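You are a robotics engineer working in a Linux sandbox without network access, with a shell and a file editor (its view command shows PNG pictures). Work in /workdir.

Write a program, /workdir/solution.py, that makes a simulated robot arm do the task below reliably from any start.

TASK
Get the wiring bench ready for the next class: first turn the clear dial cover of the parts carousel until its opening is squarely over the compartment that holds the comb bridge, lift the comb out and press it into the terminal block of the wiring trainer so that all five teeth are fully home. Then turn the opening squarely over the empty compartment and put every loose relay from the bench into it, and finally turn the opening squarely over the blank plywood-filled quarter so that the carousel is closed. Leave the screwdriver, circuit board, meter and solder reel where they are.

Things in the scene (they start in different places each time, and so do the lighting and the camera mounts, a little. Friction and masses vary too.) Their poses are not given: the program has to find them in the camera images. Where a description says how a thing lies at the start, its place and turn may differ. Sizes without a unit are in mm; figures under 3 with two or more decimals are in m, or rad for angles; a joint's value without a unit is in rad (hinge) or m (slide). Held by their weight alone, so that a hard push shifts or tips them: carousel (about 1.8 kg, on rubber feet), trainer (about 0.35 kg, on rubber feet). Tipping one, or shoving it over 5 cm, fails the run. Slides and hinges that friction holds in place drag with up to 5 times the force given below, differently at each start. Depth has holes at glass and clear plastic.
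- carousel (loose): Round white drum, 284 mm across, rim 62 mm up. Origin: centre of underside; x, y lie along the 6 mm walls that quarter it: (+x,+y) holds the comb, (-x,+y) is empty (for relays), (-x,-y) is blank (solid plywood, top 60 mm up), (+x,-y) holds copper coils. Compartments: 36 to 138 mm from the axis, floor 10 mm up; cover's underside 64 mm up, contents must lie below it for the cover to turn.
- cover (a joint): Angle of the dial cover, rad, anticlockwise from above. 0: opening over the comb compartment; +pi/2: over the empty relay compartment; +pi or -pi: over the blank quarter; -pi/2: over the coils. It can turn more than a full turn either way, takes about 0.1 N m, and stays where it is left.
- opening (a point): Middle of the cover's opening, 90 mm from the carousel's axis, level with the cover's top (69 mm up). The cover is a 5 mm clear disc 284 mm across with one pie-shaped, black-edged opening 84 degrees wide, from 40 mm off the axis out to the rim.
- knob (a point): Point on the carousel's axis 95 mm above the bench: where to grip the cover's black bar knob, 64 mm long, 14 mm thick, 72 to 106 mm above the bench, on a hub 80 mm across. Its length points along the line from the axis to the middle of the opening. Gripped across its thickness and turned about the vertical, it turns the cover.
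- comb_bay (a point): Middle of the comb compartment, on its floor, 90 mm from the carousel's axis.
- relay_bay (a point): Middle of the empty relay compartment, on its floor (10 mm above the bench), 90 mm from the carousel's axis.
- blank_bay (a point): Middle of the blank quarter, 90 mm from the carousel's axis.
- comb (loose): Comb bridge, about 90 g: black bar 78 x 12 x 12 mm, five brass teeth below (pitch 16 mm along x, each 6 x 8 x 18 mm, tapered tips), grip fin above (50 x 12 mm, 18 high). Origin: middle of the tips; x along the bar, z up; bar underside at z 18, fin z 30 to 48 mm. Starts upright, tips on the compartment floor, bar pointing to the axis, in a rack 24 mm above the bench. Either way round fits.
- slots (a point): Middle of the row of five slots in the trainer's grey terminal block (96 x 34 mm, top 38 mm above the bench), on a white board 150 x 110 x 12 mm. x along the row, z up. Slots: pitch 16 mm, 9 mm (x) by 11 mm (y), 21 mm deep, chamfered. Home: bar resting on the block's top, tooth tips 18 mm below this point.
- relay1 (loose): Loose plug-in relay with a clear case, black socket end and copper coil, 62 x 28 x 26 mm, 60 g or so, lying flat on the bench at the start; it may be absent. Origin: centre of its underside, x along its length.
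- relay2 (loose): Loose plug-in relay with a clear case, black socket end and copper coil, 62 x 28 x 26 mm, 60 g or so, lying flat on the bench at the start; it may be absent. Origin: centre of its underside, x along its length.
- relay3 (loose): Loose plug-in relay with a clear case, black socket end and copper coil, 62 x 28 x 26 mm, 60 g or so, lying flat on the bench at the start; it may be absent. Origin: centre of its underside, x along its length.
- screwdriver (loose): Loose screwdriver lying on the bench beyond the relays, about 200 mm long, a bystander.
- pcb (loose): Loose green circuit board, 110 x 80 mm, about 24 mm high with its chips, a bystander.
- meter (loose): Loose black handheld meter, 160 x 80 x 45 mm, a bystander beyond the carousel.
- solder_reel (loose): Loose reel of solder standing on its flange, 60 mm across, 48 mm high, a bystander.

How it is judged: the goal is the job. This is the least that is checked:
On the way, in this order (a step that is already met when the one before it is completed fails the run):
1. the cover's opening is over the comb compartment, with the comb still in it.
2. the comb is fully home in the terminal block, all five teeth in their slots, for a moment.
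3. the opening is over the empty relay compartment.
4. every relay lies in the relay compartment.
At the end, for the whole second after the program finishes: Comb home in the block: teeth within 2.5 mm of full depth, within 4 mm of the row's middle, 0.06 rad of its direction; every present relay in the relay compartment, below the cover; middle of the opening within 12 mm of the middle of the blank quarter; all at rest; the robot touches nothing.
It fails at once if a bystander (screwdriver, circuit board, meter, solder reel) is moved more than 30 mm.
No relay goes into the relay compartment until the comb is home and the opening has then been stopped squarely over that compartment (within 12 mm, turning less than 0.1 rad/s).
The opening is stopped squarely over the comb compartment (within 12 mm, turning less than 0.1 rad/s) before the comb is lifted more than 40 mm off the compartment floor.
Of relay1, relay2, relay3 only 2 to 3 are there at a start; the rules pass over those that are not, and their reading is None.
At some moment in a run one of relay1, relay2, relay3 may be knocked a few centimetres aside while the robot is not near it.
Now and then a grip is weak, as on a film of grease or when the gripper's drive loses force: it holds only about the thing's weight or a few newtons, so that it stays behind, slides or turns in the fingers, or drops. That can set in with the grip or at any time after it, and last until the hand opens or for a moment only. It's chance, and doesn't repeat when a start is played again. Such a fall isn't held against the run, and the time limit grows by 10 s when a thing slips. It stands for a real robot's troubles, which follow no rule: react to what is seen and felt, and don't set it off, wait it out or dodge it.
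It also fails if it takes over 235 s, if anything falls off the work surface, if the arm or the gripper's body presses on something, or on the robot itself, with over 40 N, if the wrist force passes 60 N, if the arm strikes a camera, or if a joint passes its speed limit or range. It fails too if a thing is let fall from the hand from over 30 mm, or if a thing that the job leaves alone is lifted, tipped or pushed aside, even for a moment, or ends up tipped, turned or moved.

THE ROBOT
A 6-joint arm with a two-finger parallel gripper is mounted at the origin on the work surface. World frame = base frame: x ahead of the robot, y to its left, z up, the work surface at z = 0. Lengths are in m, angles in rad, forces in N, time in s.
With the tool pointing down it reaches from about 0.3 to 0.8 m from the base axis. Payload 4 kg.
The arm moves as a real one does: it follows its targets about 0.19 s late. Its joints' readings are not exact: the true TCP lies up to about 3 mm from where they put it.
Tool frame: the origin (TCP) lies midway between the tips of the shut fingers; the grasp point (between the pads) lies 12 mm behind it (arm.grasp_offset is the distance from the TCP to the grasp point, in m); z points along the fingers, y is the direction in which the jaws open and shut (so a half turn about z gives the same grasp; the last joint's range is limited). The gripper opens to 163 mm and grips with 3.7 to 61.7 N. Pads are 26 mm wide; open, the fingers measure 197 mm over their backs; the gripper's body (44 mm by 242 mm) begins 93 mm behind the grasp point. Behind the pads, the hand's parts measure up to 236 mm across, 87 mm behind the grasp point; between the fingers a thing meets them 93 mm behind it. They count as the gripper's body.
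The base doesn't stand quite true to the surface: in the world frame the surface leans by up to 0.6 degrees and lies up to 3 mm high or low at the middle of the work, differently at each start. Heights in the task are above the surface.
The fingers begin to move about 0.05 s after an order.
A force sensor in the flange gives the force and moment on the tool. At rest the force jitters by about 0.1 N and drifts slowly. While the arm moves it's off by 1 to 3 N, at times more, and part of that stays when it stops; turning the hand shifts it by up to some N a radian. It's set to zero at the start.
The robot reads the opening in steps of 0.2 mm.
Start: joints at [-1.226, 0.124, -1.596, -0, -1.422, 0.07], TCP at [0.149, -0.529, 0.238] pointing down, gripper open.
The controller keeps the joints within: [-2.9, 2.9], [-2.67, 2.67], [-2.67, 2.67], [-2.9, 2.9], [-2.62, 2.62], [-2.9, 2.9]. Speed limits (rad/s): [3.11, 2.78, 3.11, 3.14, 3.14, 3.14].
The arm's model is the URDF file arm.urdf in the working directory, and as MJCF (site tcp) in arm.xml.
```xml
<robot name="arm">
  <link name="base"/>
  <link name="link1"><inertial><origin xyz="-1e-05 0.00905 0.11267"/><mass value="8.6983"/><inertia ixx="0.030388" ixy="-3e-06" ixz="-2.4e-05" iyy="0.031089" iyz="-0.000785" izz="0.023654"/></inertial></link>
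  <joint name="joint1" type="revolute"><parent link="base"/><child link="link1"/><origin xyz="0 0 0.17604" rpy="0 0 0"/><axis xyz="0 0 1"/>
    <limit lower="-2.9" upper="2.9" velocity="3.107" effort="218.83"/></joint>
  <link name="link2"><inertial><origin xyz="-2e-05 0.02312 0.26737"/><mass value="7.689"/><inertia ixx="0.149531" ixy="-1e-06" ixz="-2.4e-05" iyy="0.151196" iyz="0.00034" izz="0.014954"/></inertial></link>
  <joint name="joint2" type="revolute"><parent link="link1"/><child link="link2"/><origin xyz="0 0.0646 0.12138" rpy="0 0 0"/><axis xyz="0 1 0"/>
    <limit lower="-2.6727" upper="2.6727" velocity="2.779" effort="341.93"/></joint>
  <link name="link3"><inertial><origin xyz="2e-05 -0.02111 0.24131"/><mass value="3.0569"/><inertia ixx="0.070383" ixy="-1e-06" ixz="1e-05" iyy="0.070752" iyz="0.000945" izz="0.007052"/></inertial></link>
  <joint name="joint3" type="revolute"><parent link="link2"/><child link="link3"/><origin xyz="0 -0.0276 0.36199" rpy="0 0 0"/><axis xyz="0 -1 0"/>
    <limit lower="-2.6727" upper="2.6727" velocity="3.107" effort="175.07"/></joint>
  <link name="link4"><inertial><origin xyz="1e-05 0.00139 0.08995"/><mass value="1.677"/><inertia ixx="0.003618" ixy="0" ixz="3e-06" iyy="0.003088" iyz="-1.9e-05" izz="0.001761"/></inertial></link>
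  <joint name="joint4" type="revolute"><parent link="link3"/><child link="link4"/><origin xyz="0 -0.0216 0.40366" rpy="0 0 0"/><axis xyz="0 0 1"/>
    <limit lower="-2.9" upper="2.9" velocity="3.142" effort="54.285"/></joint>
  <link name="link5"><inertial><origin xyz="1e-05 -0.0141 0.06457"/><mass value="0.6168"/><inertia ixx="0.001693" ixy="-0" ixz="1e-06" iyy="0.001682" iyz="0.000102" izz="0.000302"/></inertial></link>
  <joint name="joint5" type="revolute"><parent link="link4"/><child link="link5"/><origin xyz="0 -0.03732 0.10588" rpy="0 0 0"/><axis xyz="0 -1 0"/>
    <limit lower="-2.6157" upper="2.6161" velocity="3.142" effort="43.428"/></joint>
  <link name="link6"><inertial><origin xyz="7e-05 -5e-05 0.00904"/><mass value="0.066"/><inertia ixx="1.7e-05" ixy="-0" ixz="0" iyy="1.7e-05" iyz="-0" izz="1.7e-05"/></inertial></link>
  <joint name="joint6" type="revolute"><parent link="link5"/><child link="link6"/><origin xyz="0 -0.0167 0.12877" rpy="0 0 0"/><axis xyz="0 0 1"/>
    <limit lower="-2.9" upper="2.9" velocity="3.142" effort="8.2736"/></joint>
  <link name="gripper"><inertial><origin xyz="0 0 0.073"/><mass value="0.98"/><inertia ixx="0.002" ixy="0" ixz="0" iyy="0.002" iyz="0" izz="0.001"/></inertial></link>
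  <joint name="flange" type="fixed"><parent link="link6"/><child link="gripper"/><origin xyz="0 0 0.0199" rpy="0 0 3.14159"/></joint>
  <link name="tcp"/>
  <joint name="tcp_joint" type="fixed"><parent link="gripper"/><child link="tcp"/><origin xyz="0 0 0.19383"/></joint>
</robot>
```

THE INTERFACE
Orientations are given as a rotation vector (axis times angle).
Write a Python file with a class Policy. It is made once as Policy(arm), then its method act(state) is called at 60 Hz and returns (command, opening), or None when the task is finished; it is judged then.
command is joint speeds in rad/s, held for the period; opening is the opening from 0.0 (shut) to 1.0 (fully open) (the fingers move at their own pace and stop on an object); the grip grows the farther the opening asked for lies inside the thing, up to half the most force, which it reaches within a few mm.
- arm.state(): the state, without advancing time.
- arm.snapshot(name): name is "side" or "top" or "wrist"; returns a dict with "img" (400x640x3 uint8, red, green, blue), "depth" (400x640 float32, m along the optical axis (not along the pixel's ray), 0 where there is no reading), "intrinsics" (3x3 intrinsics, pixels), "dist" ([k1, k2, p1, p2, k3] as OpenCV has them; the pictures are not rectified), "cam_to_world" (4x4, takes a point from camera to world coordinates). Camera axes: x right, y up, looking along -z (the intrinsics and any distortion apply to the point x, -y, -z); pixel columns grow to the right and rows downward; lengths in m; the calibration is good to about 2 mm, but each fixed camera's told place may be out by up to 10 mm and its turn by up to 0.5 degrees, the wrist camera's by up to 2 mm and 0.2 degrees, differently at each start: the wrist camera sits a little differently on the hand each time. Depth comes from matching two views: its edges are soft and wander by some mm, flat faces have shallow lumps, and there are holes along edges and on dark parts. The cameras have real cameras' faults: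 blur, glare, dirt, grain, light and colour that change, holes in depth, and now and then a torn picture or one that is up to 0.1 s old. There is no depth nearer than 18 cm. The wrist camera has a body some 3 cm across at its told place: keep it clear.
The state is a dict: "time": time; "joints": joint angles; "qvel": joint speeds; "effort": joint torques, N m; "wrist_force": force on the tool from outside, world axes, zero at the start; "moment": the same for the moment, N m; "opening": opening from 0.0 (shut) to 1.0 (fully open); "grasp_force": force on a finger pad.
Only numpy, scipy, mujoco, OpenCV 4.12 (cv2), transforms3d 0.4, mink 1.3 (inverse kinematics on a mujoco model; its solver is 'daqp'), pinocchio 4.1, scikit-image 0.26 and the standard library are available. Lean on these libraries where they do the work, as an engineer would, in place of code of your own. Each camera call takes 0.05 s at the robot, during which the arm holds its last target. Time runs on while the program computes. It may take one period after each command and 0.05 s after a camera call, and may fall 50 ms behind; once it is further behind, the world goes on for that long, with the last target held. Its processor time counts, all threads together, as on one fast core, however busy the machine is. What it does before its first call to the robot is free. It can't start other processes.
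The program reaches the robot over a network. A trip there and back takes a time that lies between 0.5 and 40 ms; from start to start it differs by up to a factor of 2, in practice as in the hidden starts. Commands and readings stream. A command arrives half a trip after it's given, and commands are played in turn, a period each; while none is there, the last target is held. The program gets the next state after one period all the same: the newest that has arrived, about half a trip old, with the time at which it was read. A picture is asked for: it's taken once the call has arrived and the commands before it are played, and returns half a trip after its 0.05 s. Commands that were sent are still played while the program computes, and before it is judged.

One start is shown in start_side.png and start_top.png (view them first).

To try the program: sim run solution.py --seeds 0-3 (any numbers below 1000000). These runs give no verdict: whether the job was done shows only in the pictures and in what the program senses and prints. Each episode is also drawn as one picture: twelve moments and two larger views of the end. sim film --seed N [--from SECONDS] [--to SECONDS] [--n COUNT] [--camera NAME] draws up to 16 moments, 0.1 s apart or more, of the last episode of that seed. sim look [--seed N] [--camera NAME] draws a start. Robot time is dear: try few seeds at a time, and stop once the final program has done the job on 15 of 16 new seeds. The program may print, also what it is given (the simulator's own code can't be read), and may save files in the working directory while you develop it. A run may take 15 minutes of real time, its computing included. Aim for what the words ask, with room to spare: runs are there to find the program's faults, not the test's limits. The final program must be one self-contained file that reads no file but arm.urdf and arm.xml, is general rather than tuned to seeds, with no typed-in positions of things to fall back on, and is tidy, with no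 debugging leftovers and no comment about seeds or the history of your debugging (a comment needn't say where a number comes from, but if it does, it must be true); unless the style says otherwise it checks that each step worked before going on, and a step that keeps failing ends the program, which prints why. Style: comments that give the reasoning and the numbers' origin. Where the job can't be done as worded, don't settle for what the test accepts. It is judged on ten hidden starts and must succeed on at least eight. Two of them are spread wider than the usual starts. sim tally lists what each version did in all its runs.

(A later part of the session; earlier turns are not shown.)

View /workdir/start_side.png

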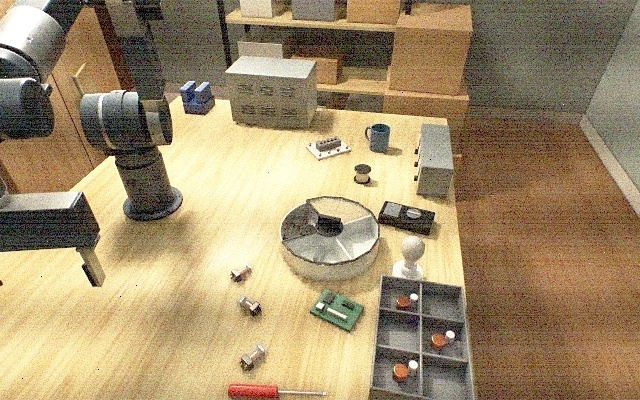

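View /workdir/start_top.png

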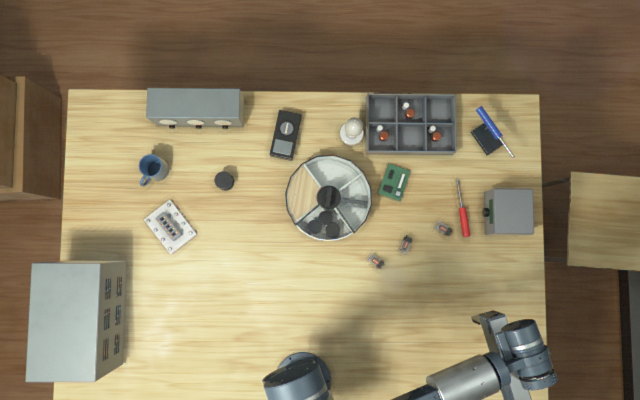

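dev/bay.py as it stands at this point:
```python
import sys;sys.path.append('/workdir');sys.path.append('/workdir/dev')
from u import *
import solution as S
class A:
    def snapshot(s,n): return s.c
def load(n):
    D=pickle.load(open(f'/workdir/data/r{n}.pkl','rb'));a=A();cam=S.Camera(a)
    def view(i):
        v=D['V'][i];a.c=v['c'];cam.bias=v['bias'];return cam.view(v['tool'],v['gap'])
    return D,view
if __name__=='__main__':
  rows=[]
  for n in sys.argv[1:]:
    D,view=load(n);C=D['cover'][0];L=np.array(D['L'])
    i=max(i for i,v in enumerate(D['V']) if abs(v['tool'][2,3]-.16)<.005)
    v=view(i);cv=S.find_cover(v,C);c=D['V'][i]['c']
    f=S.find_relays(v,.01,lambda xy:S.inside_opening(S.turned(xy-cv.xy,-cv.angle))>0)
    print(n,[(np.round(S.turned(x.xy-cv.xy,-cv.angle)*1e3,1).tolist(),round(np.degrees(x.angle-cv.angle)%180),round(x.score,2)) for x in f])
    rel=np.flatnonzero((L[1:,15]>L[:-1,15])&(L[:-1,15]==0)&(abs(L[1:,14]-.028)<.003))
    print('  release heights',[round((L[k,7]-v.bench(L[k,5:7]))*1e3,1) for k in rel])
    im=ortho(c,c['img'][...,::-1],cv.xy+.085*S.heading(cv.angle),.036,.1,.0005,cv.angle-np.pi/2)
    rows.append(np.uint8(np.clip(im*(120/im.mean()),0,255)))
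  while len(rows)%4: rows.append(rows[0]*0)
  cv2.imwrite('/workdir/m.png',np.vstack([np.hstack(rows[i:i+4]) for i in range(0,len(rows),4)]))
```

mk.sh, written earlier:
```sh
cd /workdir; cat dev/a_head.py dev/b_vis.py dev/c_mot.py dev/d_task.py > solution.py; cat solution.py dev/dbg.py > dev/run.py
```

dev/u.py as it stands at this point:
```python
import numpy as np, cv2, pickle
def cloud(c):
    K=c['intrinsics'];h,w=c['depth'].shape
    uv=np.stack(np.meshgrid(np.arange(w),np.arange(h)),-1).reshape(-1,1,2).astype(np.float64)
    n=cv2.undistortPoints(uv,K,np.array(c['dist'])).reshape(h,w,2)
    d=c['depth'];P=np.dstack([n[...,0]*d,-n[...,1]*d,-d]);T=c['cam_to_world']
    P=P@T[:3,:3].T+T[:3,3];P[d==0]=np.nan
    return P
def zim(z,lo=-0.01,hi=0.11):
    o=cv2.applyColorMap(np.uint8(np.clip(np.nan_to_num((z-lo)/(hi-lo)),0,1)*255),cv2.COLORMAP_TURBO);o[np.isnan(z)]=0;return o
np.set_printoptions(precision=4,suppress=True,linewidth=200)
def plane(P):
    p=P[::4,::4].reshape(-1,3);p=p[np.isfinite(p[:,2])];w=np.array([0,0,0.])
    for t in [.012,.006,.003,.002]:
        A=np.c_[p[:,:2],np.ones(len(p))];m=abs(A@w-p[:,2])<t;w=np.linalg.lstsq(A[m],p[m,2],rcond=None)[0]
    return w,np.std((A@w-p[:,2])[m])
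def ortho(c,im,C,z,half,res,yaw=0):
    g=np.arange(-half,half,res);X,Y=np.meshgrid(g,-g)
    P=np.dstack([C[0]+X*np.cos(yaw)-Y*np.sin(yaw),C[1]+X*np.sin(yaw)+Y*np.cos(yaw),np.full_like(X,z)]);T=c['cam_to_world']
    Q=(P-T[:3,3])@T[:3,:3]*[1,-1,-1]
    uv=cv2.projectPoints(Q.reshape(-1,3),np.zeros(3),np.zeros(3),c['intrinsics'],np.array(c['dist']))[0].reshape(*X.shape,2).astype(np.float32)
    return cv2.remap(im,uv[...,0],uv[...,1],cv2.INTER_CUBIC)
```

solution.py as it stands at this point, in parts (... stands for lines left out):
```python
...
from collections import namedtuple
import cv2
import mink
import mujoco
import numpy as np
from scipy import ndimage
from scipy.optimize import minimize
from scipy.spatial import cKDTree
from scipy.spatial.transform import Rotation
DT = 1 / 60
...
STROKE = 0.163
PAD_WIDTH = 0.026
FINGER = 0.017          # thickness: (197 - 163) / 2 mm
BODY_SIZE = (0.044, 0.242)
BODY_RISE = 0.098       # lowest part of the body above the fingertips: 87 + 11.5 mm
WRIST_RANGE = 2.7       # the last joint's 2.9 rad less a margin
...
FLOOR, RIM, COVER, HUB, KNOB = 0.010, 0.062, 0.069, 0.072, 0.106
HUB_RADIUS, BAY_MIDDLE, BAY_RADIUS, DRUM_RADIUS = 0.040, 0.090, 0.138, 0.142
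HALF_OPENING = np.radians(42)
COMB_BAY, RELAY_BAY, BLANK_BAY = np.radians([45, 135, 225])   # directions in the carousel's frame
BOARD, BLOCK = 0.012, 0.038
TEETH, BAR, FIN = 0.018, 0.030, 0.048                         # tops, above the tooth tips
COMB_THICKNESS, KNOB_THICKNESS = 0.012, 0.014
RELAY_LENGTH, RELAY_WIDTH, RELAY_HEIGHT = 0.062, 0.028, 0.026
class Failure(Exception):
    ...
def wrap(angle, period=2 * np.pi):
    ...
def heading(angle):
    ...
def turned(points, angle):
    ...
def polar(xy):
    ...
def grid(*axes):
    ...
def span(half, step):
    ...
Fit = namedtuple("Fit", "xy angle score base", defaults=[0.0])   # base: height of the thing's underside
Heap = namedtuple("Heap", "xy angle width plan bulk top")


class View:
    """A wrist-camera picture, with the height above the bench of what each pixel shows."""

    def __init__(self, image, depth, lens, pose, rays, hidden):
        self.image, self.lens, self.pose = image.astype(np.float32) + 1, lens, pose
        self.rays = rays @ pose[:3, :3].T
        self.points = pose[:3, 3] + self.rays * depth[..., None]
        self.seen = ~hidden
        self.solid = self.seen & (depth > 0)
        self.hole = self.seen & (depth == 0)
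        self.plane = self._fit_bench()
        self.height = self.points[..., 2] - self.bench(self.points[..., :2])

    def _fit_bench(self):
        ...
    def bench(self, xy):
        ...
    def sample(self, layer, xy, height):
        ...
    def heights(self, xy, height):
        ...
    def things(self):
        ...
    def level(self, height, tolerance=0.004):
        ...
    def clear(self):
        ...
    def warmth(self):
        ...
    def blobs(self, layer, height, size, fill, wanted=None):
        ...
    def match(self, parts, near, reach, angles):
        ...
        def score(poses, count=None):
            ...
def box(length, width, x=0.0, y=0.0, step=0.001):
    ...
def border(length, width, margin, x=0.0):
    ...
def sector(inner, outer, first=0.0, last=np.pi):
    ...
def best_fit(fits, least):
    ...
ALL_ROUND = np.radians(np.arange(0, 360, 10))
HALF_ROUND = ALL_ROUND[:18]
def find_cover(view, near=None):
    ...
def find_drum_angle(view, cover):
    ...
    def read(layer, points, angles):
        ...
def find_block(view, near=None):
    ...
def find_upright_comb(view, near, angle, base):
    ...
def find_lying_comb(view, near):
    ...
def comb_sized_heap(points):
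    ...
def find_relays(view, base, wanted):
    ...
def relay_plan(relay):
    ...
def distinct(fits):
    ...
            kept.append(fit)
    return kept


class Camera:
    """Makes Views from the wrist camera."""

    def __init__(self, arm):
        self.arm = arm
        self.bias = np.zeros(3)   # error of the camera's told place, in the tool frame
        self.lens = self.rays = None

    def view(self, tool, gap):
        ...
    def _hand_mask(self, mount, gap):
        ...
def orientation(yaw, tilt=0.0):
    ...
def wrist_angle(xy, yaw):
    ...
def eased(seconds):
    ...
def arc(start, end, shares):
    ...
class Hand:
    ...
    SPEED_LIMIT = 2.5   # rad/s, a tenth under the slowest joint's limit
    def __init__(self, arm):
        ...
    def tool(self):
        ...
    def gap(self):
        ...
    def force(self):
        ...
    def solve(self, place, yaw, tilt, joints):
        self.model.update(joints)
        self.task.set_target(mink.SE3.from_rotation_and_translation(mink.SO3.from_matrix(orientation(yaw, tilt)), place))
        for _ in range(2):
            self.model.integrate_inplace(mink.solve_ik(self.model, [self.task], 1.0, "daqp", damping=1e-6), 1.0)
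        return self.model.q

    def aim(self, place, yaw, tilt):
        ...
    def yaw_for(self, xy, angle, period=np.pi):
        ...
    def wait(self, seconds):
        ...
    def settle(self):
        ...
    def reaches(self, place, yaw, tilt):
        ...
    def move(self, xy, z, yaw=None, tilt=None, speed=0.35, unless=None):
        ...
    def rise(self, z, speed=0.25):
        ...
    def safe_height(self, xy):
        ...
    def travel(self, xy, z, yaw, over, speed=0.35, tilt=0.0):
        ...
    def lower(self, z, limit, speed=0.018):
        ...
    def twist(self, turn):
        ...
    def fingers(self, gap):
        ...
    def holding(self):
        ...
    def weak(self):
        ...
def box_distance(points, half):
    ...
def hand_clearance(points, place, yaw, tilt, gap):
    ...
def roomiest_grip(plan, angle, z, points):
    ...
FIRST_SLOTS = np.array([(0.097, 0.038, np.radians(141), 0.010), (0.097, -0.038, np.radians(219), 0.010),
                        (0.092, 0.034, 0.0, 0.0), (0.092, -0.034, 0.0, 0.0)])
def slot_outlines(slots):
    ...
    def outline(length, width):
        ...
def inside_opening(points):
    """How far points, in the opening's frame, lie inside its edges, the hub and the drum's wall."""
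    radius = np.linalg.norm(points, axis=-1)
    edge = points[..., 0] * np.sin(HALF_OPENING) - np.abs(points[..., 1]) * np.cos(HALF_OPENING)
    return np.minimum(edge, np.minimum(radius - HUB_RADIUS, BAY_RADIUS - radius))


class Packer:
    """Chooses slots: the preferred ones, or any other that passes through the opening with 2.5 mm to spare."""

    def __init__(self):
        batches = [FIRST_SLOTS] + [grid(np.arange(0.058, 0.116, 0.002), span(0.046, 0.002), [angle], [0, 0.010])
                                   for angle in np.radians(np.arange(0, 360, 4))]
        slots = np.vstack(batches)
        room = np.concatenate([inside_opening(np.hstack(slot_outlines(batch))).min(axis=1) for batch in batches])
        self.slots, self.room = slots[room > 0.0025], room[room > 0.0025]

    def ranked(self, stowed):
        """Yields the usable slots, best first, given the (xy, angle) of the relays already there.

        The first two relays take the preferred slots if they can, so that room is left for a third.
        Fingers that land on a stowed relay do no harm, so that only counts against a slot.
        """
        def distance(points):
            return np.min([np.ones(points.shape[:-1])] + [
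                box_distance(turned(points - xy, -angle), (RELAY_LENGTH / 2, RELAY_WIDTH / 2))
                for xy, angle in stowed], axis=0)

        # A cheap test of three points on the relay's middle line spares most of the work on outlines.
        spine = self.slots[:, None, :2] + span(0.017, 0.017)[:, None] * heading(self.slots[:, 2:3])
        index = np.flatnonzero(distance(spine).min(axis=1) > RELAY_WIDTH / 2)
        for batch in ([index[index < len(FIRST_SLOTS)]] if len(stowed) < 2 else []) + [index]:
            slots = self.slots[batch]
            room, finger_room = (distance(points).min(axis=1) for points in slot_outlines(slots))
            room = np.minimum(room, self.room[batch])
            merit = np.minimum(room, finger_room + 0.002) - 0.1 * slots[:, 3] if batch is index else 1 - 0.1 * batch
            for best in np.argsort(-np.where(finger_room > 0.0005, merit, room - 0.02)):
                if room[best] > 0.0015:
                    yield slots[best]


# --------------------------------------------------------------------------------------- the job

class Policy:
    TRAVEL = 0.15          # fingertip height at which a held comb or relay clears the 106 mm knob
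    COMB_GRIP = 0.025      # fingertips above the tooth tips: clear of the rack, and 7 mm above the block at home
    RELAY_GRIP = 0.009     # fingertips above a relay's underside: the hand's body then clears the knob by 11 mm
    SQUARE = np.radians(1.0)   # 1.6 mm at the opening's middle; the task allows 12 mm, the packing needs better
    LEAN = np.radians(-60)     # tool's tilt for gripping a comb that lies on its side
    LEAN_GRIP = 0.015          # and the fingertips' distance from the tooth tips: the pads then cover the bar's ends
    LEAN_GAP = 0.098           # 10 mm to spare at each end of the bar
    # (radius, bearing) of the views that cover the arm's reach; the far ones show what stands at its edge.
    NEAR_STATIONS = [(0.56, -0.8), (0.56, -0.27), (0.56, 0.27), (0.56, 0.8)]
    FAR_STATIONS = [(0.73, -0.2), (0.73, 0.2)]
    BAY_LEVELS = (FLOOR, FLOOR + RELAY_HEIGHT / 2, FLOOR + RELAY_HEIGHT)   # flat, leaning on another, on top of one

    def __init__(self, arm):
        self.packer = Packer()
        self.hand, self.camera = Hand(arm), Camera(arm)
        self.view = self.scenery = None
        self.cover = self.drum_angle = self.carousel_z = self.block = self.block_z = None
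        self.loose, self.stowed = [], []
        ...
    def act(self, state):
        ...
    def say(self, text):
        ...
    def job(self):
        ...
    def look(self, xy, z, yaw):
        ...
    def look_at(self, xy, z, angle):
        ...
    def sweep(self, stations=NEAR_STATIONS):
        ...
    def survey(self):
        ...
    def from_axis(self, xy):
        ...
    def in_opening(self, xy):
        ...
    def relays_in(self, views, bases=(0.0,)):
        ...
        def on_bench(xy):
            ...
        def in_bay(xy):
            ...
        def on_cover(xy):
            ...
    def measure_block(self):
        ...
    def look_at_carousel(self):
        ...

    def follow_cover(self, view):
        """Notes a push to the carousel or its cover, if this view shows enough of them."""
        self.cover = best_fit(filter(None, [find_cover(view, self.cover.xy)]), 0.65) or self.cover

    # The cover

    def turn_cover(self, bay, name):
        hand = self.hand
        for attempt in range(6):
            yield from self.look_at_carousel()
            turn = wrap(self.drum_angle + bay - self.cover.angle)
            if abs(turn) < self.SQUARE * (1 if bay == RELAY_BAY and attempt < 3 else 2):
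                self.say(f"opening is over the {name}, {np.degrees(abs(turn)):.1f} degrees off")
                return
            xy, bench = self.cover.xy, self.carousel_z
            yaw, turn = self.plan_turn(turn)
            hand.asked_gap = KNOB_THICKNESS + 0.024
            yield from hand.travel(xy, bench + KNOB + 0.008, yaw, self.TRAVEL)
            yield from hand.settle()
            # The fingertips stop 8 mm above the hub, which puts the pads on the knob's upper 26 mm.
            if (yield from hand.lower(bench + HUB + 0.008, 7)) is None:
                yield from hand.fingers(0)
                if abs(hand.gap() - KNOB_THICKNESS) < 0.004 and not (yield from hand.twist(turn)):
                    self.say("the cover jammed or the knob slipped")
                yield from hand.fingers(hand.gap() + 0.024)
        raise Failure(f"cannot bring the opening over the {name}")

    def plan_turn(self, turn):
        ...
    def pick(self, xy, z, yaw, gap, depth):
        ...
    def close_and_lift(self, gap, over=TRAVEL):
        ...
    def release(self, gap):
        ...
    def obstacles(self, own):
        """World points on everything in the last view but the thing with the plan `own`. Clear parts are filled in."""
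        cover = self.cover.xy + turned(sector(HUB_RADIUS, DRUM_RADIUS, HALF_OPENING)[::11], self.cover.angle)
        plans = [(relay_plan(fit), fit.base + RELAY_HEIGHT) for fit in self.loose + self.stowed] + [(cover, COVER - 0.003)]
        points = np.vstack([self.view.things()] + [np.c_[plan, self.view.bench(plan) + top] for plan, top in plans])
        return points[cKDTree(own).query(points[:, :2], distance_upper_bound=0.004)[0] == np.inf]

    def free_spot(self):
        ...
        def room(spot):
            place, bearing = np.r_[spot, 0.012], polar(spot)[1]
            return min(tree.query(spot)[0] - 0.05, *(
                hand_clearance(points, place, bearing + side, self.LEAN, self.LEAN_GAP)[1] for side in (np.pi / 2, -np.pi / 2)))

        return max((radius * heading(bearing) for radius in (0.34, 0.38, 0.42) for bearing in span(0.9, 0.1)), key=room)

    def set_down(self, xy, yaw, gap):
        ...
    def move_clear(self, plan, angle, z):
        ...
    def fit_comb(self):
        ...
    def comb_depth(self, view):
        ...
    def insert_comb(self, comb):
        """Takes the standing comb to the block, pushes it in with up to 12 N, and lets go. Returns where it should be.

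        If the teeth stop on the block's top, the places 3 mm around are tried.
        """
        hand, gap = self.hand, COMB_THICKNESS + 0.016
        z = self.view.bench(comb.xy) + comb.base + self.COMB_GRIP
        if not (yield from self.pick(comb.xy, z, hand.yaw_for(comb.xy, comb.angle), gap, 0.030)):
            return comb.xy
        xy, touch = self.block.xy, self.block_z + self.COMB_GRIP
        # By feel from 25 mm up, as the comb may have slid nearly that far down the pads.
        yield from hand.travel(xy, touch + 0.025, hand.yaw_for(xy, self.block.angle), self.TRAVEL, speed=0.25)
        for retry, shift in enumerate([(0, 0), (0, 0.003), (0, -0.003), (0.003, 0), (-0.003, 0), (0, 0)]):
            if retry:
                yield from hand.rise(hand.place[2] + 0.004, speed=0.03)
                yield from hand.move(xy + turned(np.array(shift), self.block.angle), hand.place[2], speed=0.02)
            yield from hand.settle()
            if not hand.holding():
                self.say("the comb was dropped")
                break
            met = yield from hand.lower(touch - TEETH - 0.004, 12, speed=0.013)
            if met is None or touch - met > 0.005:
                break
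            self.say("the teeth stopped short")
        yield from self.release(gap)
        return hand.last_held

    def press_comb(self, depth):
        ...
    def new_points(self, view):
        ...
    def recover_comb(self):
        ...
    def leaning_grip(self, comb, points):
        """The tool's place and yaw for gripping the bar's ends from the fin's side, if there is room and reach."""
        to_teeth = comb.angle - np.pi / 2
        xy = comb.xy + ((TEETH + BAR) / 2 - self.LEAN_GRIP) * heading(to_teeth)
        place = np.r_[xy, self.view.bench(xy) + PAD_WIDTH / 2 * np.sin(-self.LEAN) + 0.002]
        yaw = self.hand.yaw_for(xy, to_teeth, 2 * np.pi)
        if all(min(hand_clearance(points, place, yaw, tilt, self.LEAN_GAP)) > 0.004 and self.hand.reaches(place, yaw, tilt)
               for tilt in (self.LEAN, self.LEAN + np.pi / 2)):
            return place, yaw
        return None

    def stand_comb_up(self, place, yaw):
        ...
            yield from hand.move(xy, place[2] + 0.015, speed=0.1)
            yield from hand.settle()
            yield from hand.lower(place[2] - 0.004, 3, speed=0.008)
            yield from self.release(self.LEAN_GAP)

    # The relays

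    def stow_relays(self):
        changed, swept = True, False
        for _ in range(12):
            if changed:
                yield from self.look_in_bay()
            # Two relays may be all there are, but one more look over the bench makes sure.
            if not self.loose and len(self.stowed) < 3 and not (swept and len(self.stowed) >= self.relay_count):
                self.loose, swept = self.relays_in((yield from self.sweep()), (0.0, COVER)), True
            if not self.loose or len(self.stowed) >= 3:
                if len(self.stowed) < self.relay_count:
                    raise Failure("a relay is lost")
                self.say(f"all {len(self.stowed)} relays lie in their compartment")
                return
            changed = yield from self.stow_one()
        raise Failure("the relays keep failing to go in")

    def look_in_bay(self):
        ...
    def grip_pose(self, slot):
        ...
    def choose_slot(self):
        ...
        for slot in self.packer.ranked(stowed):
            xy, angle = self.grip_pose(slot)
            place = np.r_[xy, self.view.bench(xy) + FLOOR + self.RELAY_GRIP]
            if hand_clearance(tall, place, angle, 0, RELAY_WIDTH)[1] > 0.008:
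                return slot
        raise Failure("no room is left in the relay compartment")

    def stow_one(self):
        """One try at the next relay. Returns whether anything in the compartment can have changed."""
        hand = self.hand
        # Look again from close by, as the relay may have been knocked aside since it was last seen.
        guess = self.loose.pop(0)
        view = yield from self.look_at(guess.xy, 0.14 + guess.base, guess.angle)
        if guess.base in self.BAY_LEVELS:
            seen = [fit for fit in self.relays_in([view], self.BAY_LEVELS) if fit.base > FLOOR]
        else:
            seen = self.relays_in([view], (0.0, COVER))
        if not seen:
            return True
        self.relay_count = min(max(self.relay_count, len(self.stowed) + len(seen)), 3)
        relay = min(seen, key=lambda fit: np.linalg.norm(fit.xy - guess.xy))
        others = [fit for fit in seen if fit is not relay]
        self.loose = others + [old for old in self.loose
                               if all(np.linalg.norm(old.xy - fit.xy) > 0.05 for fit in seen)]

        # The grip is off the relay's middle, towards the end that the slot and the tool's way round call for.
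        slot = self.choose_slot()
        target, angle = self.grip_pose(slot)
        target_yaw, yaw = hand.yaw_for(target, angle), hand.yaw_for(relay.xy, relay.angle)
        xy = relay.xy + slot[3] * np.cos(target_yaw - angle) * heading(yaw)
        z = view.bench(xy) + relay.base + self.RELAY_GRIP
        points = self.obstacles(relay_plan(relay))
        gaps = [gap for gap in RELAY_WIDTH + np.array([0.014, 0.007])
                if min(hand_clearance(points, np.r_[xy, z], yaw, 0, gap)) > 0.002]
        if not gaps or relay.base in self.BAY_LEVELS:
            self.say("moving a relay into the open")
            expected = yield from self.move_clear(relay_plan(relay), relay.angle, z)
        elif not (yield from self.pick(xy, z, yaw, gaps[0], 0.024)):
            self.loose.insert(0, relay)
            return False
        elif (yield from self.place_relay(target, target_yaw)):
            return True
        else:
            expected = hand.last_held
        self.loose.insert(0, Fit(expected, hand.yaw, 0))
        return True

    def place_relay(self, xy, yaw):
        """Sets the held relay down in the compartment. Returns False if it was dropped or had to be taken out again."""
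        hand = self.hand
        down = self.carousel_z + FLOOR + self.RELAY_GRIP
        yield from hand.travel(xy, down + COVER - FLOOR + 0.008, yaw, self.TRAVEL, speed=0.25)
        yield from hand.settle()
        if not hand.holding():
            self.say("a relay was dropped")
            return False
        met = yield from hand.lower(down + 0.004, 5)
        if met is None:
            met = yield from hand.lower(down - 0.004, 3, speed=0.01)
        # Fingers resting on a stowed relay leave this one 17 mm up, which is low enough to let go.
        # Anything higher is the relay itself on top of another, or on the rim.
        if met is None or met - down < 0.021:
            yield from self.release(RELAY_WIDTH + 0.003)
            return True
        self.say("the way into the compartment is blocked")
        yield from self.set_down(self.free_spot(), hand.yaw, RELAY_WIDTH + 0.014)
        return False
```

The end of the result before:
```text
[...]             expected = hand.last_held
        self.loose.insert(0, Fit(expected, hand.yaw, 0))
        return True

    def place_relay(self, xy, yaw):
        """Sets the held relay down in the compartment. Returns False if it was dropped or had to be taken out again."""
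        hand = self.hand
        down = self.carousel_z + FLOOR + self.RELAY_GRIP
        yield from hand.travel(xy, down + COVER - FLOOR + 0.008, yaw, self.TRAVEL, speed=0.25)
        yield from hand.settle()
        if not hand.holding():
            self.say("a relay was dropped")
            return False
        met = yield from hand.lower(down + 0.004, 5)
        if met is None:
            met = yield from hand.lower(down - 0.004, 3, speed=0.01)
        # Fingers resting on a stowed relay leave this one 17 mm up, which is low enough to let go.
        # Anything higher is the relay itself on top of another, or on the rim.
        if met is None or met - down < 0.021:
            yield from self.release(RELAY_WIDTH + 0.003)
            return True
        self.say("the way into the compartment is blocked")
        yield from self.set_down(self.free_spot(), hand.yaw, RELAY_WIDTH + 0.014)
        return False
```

```bash
cd /workdir; python - <<'E'
def rep(s,a,b,n=1):
    assert s.count(a)>=1,a
    return s.replace(a,b)
s=open('dev/d_task.py').read()
a=s.index("    TRAVEL = 0.15");b=s.index("    def __init__")
s=s[:a]+'''    TRAVEL = 0.15               # fingertip height at which a held comb or relay clears the 106 mm knob
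    COMB_GRIP = 0.025           # fingertips above the tooth tips: clear of the rack, and 7 mm above the block at home
    RELAY_GRIP = 0.009          # fingertips above a relay's underside: the hand's body then clears the knob by 11 mm
    SQUARE = np.radians(2.0)    # 3 mm at the opening's middle, where the task allows 12 mm
    LEAN = np.radians(-60)      # tool's tilt for gripping a comb that lies on its side; upright, it then leans 30
    LEAN_GRIP = 0.015           # fingertips from the tooth tips in that grip, so that the pads cover the bar's ends
    LEAN_GAP = 0.098            # 10 mm to spare at each end of the bar
    BAY_LEVELS = (FLOOR, FLOOR + RELAY_HEIGHT / 2, FLOOR + RELAY_HEIGHT)   # flat, leaning on another, on top of one
    # (radius, bearing) of the views that cover the arm's reach; the far ones show what stands at its edge.
    NEAR_STATIONS = [(0.56, -0.8), (0.56, -0.27), (0.56, 0.27), (0.56, 0.8)]
    FAR_STATIONS = [(0.73, -0.2), (0.73, 0.2)]

'''+s[b:]
s=rep(s,'''            if abs(turn) < self.SQUARE * (1 if bay == RELAY_BAY and attempt < 3 else 2):''','''            # The relays' slots leave little room, so over their compartment half the error is worth a second try.
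            if abs(turn) < self.SQUARE * (0.5 if bay == RELAY_BAY and attempt < 3 else 1):''')
s=rep(s,'''    def turn_cover(self, bay, name):
''','''    def turn_cover(self, bay, name):
        """Turns the knob and looks again, until the opening is seen to stand squarely over the compartment."""
''')
s=rep(s,'''        plans = [(relay_plan(fit), fit.base + RELAY_HEIGHT) for fit in self.loose + self.stowed] + [(cover, COVER - 0.003)]
        points = np.vstack([self.view.things()] + [np.c_[plan, self.view.bench(plan) + top] for plan, top in plans])
''','''        plans = [(relay_plan(fit), fit.base + RELAY_HEIGHT) for fit in self.loose + self.stowed]
        filled = [np.c_[plan, self.view.bench(plan) + top] for plan, top in plans + [(cover, COVER - 0.003)]]
        points = np.vstack([self.view.things(), self.hand.tall, *filled])
''')
s=rep(s,"World points on everything in the last view but the thing","World points on everything near but the thing")
s=rep(s,'''            return min(tree.query(spot)[0] - 0.05, *(
                hand_clearance(points, place, bearing + side, self.LEAN, self.LEAN_GAP)[1] for side in (np.pi / 2, -np.pi / 2)))

        return max((radius * heading(bearing) for radius in (0.34, 0.38, 0.42) for bearing in span(0.9, 0.1)), key=room)
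''','''            leaning = [hand_clearance(points, place, bearing + side, self.LEAN, self.LEAN_GAP)[1]
                       for side in (np.pi / 2, -np.pi / 2)]
            return min(tree.query(spot)[0] - 0.05, *leaning)

        spots = [radius * heading(bearing) for radius in (0.34, 0.38, 0.42) for bearing in span(0.9, 0.1)]
        return max(spots, key=room)
''')
s=rep(s,'''        if all(min(hand_clearance(points, place, yaw, tilt, self.LEAN_GAP)) > 0.004 and self.hand.reaches(place, yaw, tilt)
               for tilt in (self.LEAN, self.LEAN + np.pi / 2)):
            return place, yaw
        return None
''','''        for tilt in (self.LEAN, self.LEAN + np.pi / 2):
            if min(hand_clearance(points, place, yaw, tilt, self.LEAN_GAP)) < 0.004:
                return None
            if not self.hand.reaches(place, yaw, tilt):
                return None
        return place, yaw
''')
a=s.index("    def stow_one");b=s.index("    def place_relay")
s=s[:a]+'''    def next_relay(self):
        """Looks at the next relay from close by, as it may have been knocked aside since it was last seen."""
        guess = self.loose.pop(0)
        view = yield from self.look_at(guess.xy, 0.14 + guess.base, guess.angle)
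        if guess.base in self.BAY_LEVELS:
            seen = [fit for fit in self.relays_in([view], self.BAY_LEVELS) if fit.base > FLOOR]
        else:
            seen = self.relays_in([view], (0.0, COVER))
        if not seen:
            return None
        self.relay_count = min(max(self.relay_count, len(self.stowed) + len(seen)), 3)
        relay, *others = sorted(seen, key=lambda fit: np.linalg.norm(fit.xy - guess.xy))
        self.loose = others + [old for old in self.loose
                               if all(np.linalg.norm(old.xy - fit.xy) > 0.05 for fit in seen)]
        return relay

    def relay_grip(self, relay, z, ahead):
        """A grip across the relay, `ahead` of its middle along the tool's yaw, from whichever end has finger room.

        Returns (xy, yaw, gap), or None. The fingers open 7 mm wide of each side, or half that if need be.
        """
        points = self.obstacles(relay_plan(relay))
        for gap in (RELAY_WIDTH + 0.014, RELAY_WIDTH + 0.007):
            nearest = self.hand.yaw_for(relay.xy, relay.angle)
            for yaw in (nearest, self.hand.yaw_for(relay.xy, nearest + np.pi, 2 * np.pi)):
                xy = relay.xy + ahead * heading(yaw)
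                room = min(hand_clearance(points, np.r_[xy, z], yaw, 0, gap))
                if room > 0.002 and abs(wrist_angle(xy, yaw)) < WRIST_RANGE + 0.05:
                    return xy, yaw, gap
        return None

    def stow_one(self):
        """One try at the next relay. Returns whether anything in the compartment can have changed."""
        hand = self.hand
        relay = yield from self.next_relay()
        if relay is None:
            return True
        slot = self.choose_slot()
        target, angle = self.grip_pose(slot)
        target_yaw = hand.yaw_for(target, angle)
        z = self.view.bench(relay.xy) + relay.base + self.RELAY_GRIP
        # The tool may stand either way round at the slot, which decides the sign of the grip's offset.
        grip = self.relay_grip(relay, z, slot[3] * np.cos(target_yaw - angle))
        if grip is None or relay.base in self.BAY_LEVELS:
            self.say("moving a relay into the open")
            expected = yield from self.move_clear(relay_plan(relay), relay.angle, z)
        else:
            xy, yaw, gap = grip
            if not (yield from self.pick(xy, z, yaw, gap, 0.024)):
                self.loose.insert(0, relay)
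                return False
            if (yield from self.place_relay(target, target_yaw)):
                return True
            expected = hand.last_held
        self.loose.insert(0, Fit(expected, hand.yaw, 0))
        return True

'''+s[b:]
s=rep(s,'''    def stow_relays(self):
''','''    def stow_relays(self):
        """Stows one relay after another, counting those in the compartment each time."""
''')
s=rep(s,"pushes it in with up to 12 N, and lets go","pushes it in until 12 N is felt, and lets go").replace('''"""Takes the standing comb to the block, pushes it in until 12 N is felt, and lets go. Returns where it should be.

        If the teeth stop on the block's top, the places 3 mm around are tried.''','''"""Takes the standing comb to the block, pushes it in until 12 N is felt, and lets go.

        If the teeth stop on the block's top, the places 3 mm around are tried. Returns where to look for it next.''')
open('dev/d_task.py','w').write(s)
s=open('dev/c_mot.py').read()
s=rep(s,'''        self.task.set_target(mink.SE3.from_rotation_and_translation(mink.SO3.from_matrix(orientation(yaw, tilt)), place))
''','''        rotation = mink.SO3.from_matrix(orientation(yaw, tilt))
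        self.task.set_target(mink.SE3.from_rotation_and_translation(rotation, place))
''')
open('dev/c_mot.py','w').write(s)
E
sh dev/mk.sh; awk 'length>120{print FILENAME": "FNR": "length}' solution.py
cat > dev/t6.py <<'E'
from bay import *
for n in (0,1,2,3,4,5,6,9,10,13,14,15,16):
  D,view=load(n);C=D['cover'][0];B=S.Fit(*D['block']);o=[]
  for i,x in enumerate(D['V']):
    z=x['tool'][2,3];t=x['tool'];p=t[:2,3]+.05*t[:2,0]
    if .125<z<.15 and i<13:
        v=view(i)
        if abs(np.linalg.norm(p-C)-.09)<.01: f=S.find_upright_comb(v,p,np.arctan2(t[1,0],t[0,0]),.01);o.append(('rack',f and round(f.score,2)))
        if np.linalg.norm(p-B.xy)<.01: f=S.find_upright_comb(v,B.xy,B.angle,.02);b=S.find_block(v,B.xy);o.append(('blk',f and round(f.score,2),b and round(b.score,2),b and f and np.round((f.xy-b.xy)*1e3,1)))
    if z>.3 and i<6:
        v=view(i);f=S.find_relays(v,0,lambda xy:np.linalg.norm(xy-C,axis=-1)>.15);c=S.find_cover(v);b=S.find_block(v)
        o.append(('S',[round(x.score,2) for x in f],c and round(c.score,2),b and round(b.score,2)))
  print(n,str(o).replace('np.float64','').replace('(','').replace(')','').replace("'",''))
E
python dev/t6.py
cat > dev/inj4.py <<'E'

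_Q=Policy
class Policy(_Q):
    def insert_comb(s,comb):
        b=s.block; s.block=b._replace(xy=b.xy+0.0062*heading(b.angle+np.pi/2))
        r=yield from super().insert_comb(comb); s.block=b
        return r
    def turn_cover(s,b,n):
        if b!=COMB_BAY:
            yield from s.press_comb(0.014); s.say(str(s.hand.tool()[2,3]-s.block_z)); v=yield from s.look_at(s.block.xy,.14,s.block.angle); s.say(str(s.comb_depth(v)))
            raise Failure('test over')
        yield from super().turn_cover(b,n)
E
cat dev/run.py dev/inj4.py > dev/run_p.py; sim run dev/run_p.py --seeds 14
```

```text
0 [S, [0.76, 0.75], None, None, S, [0.68], 0.75, None, S, [], 0.72, None, S, [], None, 0.84, rack, 0.76, blk, 0.78, 0.8, array[ 0.1, -0.1]]
1 [S, [0.71, 0.7, 0.68], None, None, S, [0.69, 0.68, 0.59], 0.48, None, S, [], 0.72, 0.84, S, [], None, 0.83, rack, 0.77, blk, 0.79, 0.8, array[-0.1, -0.1]]
2 [S, [0.74, 0.67, 0.66], None, None, S, [0.69, 0.65, 0.63], 0.6, None, S, [], 0.81, None, S, [], None, 0.83, rack, 0.79, blk, 0.8, 0.81, array[0.6, 0.4]]
3 [S, [0.72, 0.71, 0.53], None, None, S, [0.69, 0.68], 0.74, None, S, [], 0.72, 0.83, S, [], None, 0.82, rack, 0.76, rack, 0.74, blk, 0.75, 0.8, array[0.7, 0.5]]
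4 [S, [0.71, 0.69], None, None, S, [0.73, 0.73, 0.69], 0.75, None, S, [], 0.73, None, S, [], None, 0.8, rack, 0.78, blk, 0.81, 0.81, array[0.3, 0.7]]
5 [S, [0.72, 0.68, 0.66], None, None, S, [0.73, 0.68, 0.67], None, None, S, [], 0.75, None, S, [], None, 0.83, rack, 0.78, rack, 0.78]
6 [S, [0.74, 0.72, 0.67], None, None, S, [0.74, 0.71, 0.67], 0.67, None, S, [0.59], 0.74, None, S, [], None, 0.83, rack, 0.79]
9 [S, [0.71, 0.68, 0.67], None, None, S, [0.77, 0.71, 0.68], None, None, S, [0.52], 0.8, None, S, [], None, 0.83, rack, 0.79, rack, 0.78, rack, None]
10 [S, [0.76, 0.69], None, None, S, [0.68, 0.65], 0.74, None, S, [], 0.78, None, S, [], None, 0.82, rack, 0.76, rack, None]
13 [S, [0.71, 0.56], None, None, S, [0.68, 0.64], None, None, S, [], None, None, S, [], None, None, S, [], 0.82, 0.82, S, [], None, 0.83, rack, 0.78, blk, 0.82, 0.8, array[0.3, 0.4]]
14 [S, [0.74, 0.71, 0.68], None, None, S, [0.72, 0.67, 0.45], 0.73, None, S, [0.65, 0.57], None, None, S, [], None, None, S, [], 0.65, 0.83, S, [], None, 0.83, rack, 0.78, blk, 0.78, 0.8, array[0.6, 0.4]]
15 [S, [0.78, 0.65], None, None, S, [0.69, 0.68], 0.71, None, S, [0.65], None, None, S, [], None, None, S, [0.57], 0.71, 0.83, S, [], None, 0.82, rack, 0.76, blk, 0.76, 0.8, array[ 0.1, -0.3]]
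16 [S, [0.75, 0.72, 0.69], None, None, S, [0.75, 0.74, 0.67], 0.8, None, S, [0.66], 0.47, None, S, [], None, None, S, [], None, 0.83, S, [], None, 0.84, rack, 0.77, rack, 0.75, blk, 0.79, 0.81, array[1. , 0.7]]
seed 14: ran (60.38 s, 2.81 s of it while the program computed)
  peaks (forces smoothed over 0.04 s; joint_speed as a share of its limit): {'wrist_N': 23.83, 'joint_speed': 0.55}
  printed:
     10.8 s  found the carousel, the block and 2 relays
     31.2 s  opening is over the comb compartment, 0.5 degrees off
     44.1 s  the teeth stopped short
     45.8 s  the teeth stopped short
     51.8 s  comb is home: teeth 18.2 mm deep
     51.8 s  pressing the comb down
     56.9 s  0.02903740554826388
     58.6 s  0.01822064
     58.6 s  stopped: test over
    log 17 bias [-0.0001  0.0005  0.    ]
seed 14 drawn, picture: /workdir/pics/film_22_14.png
1 run
```

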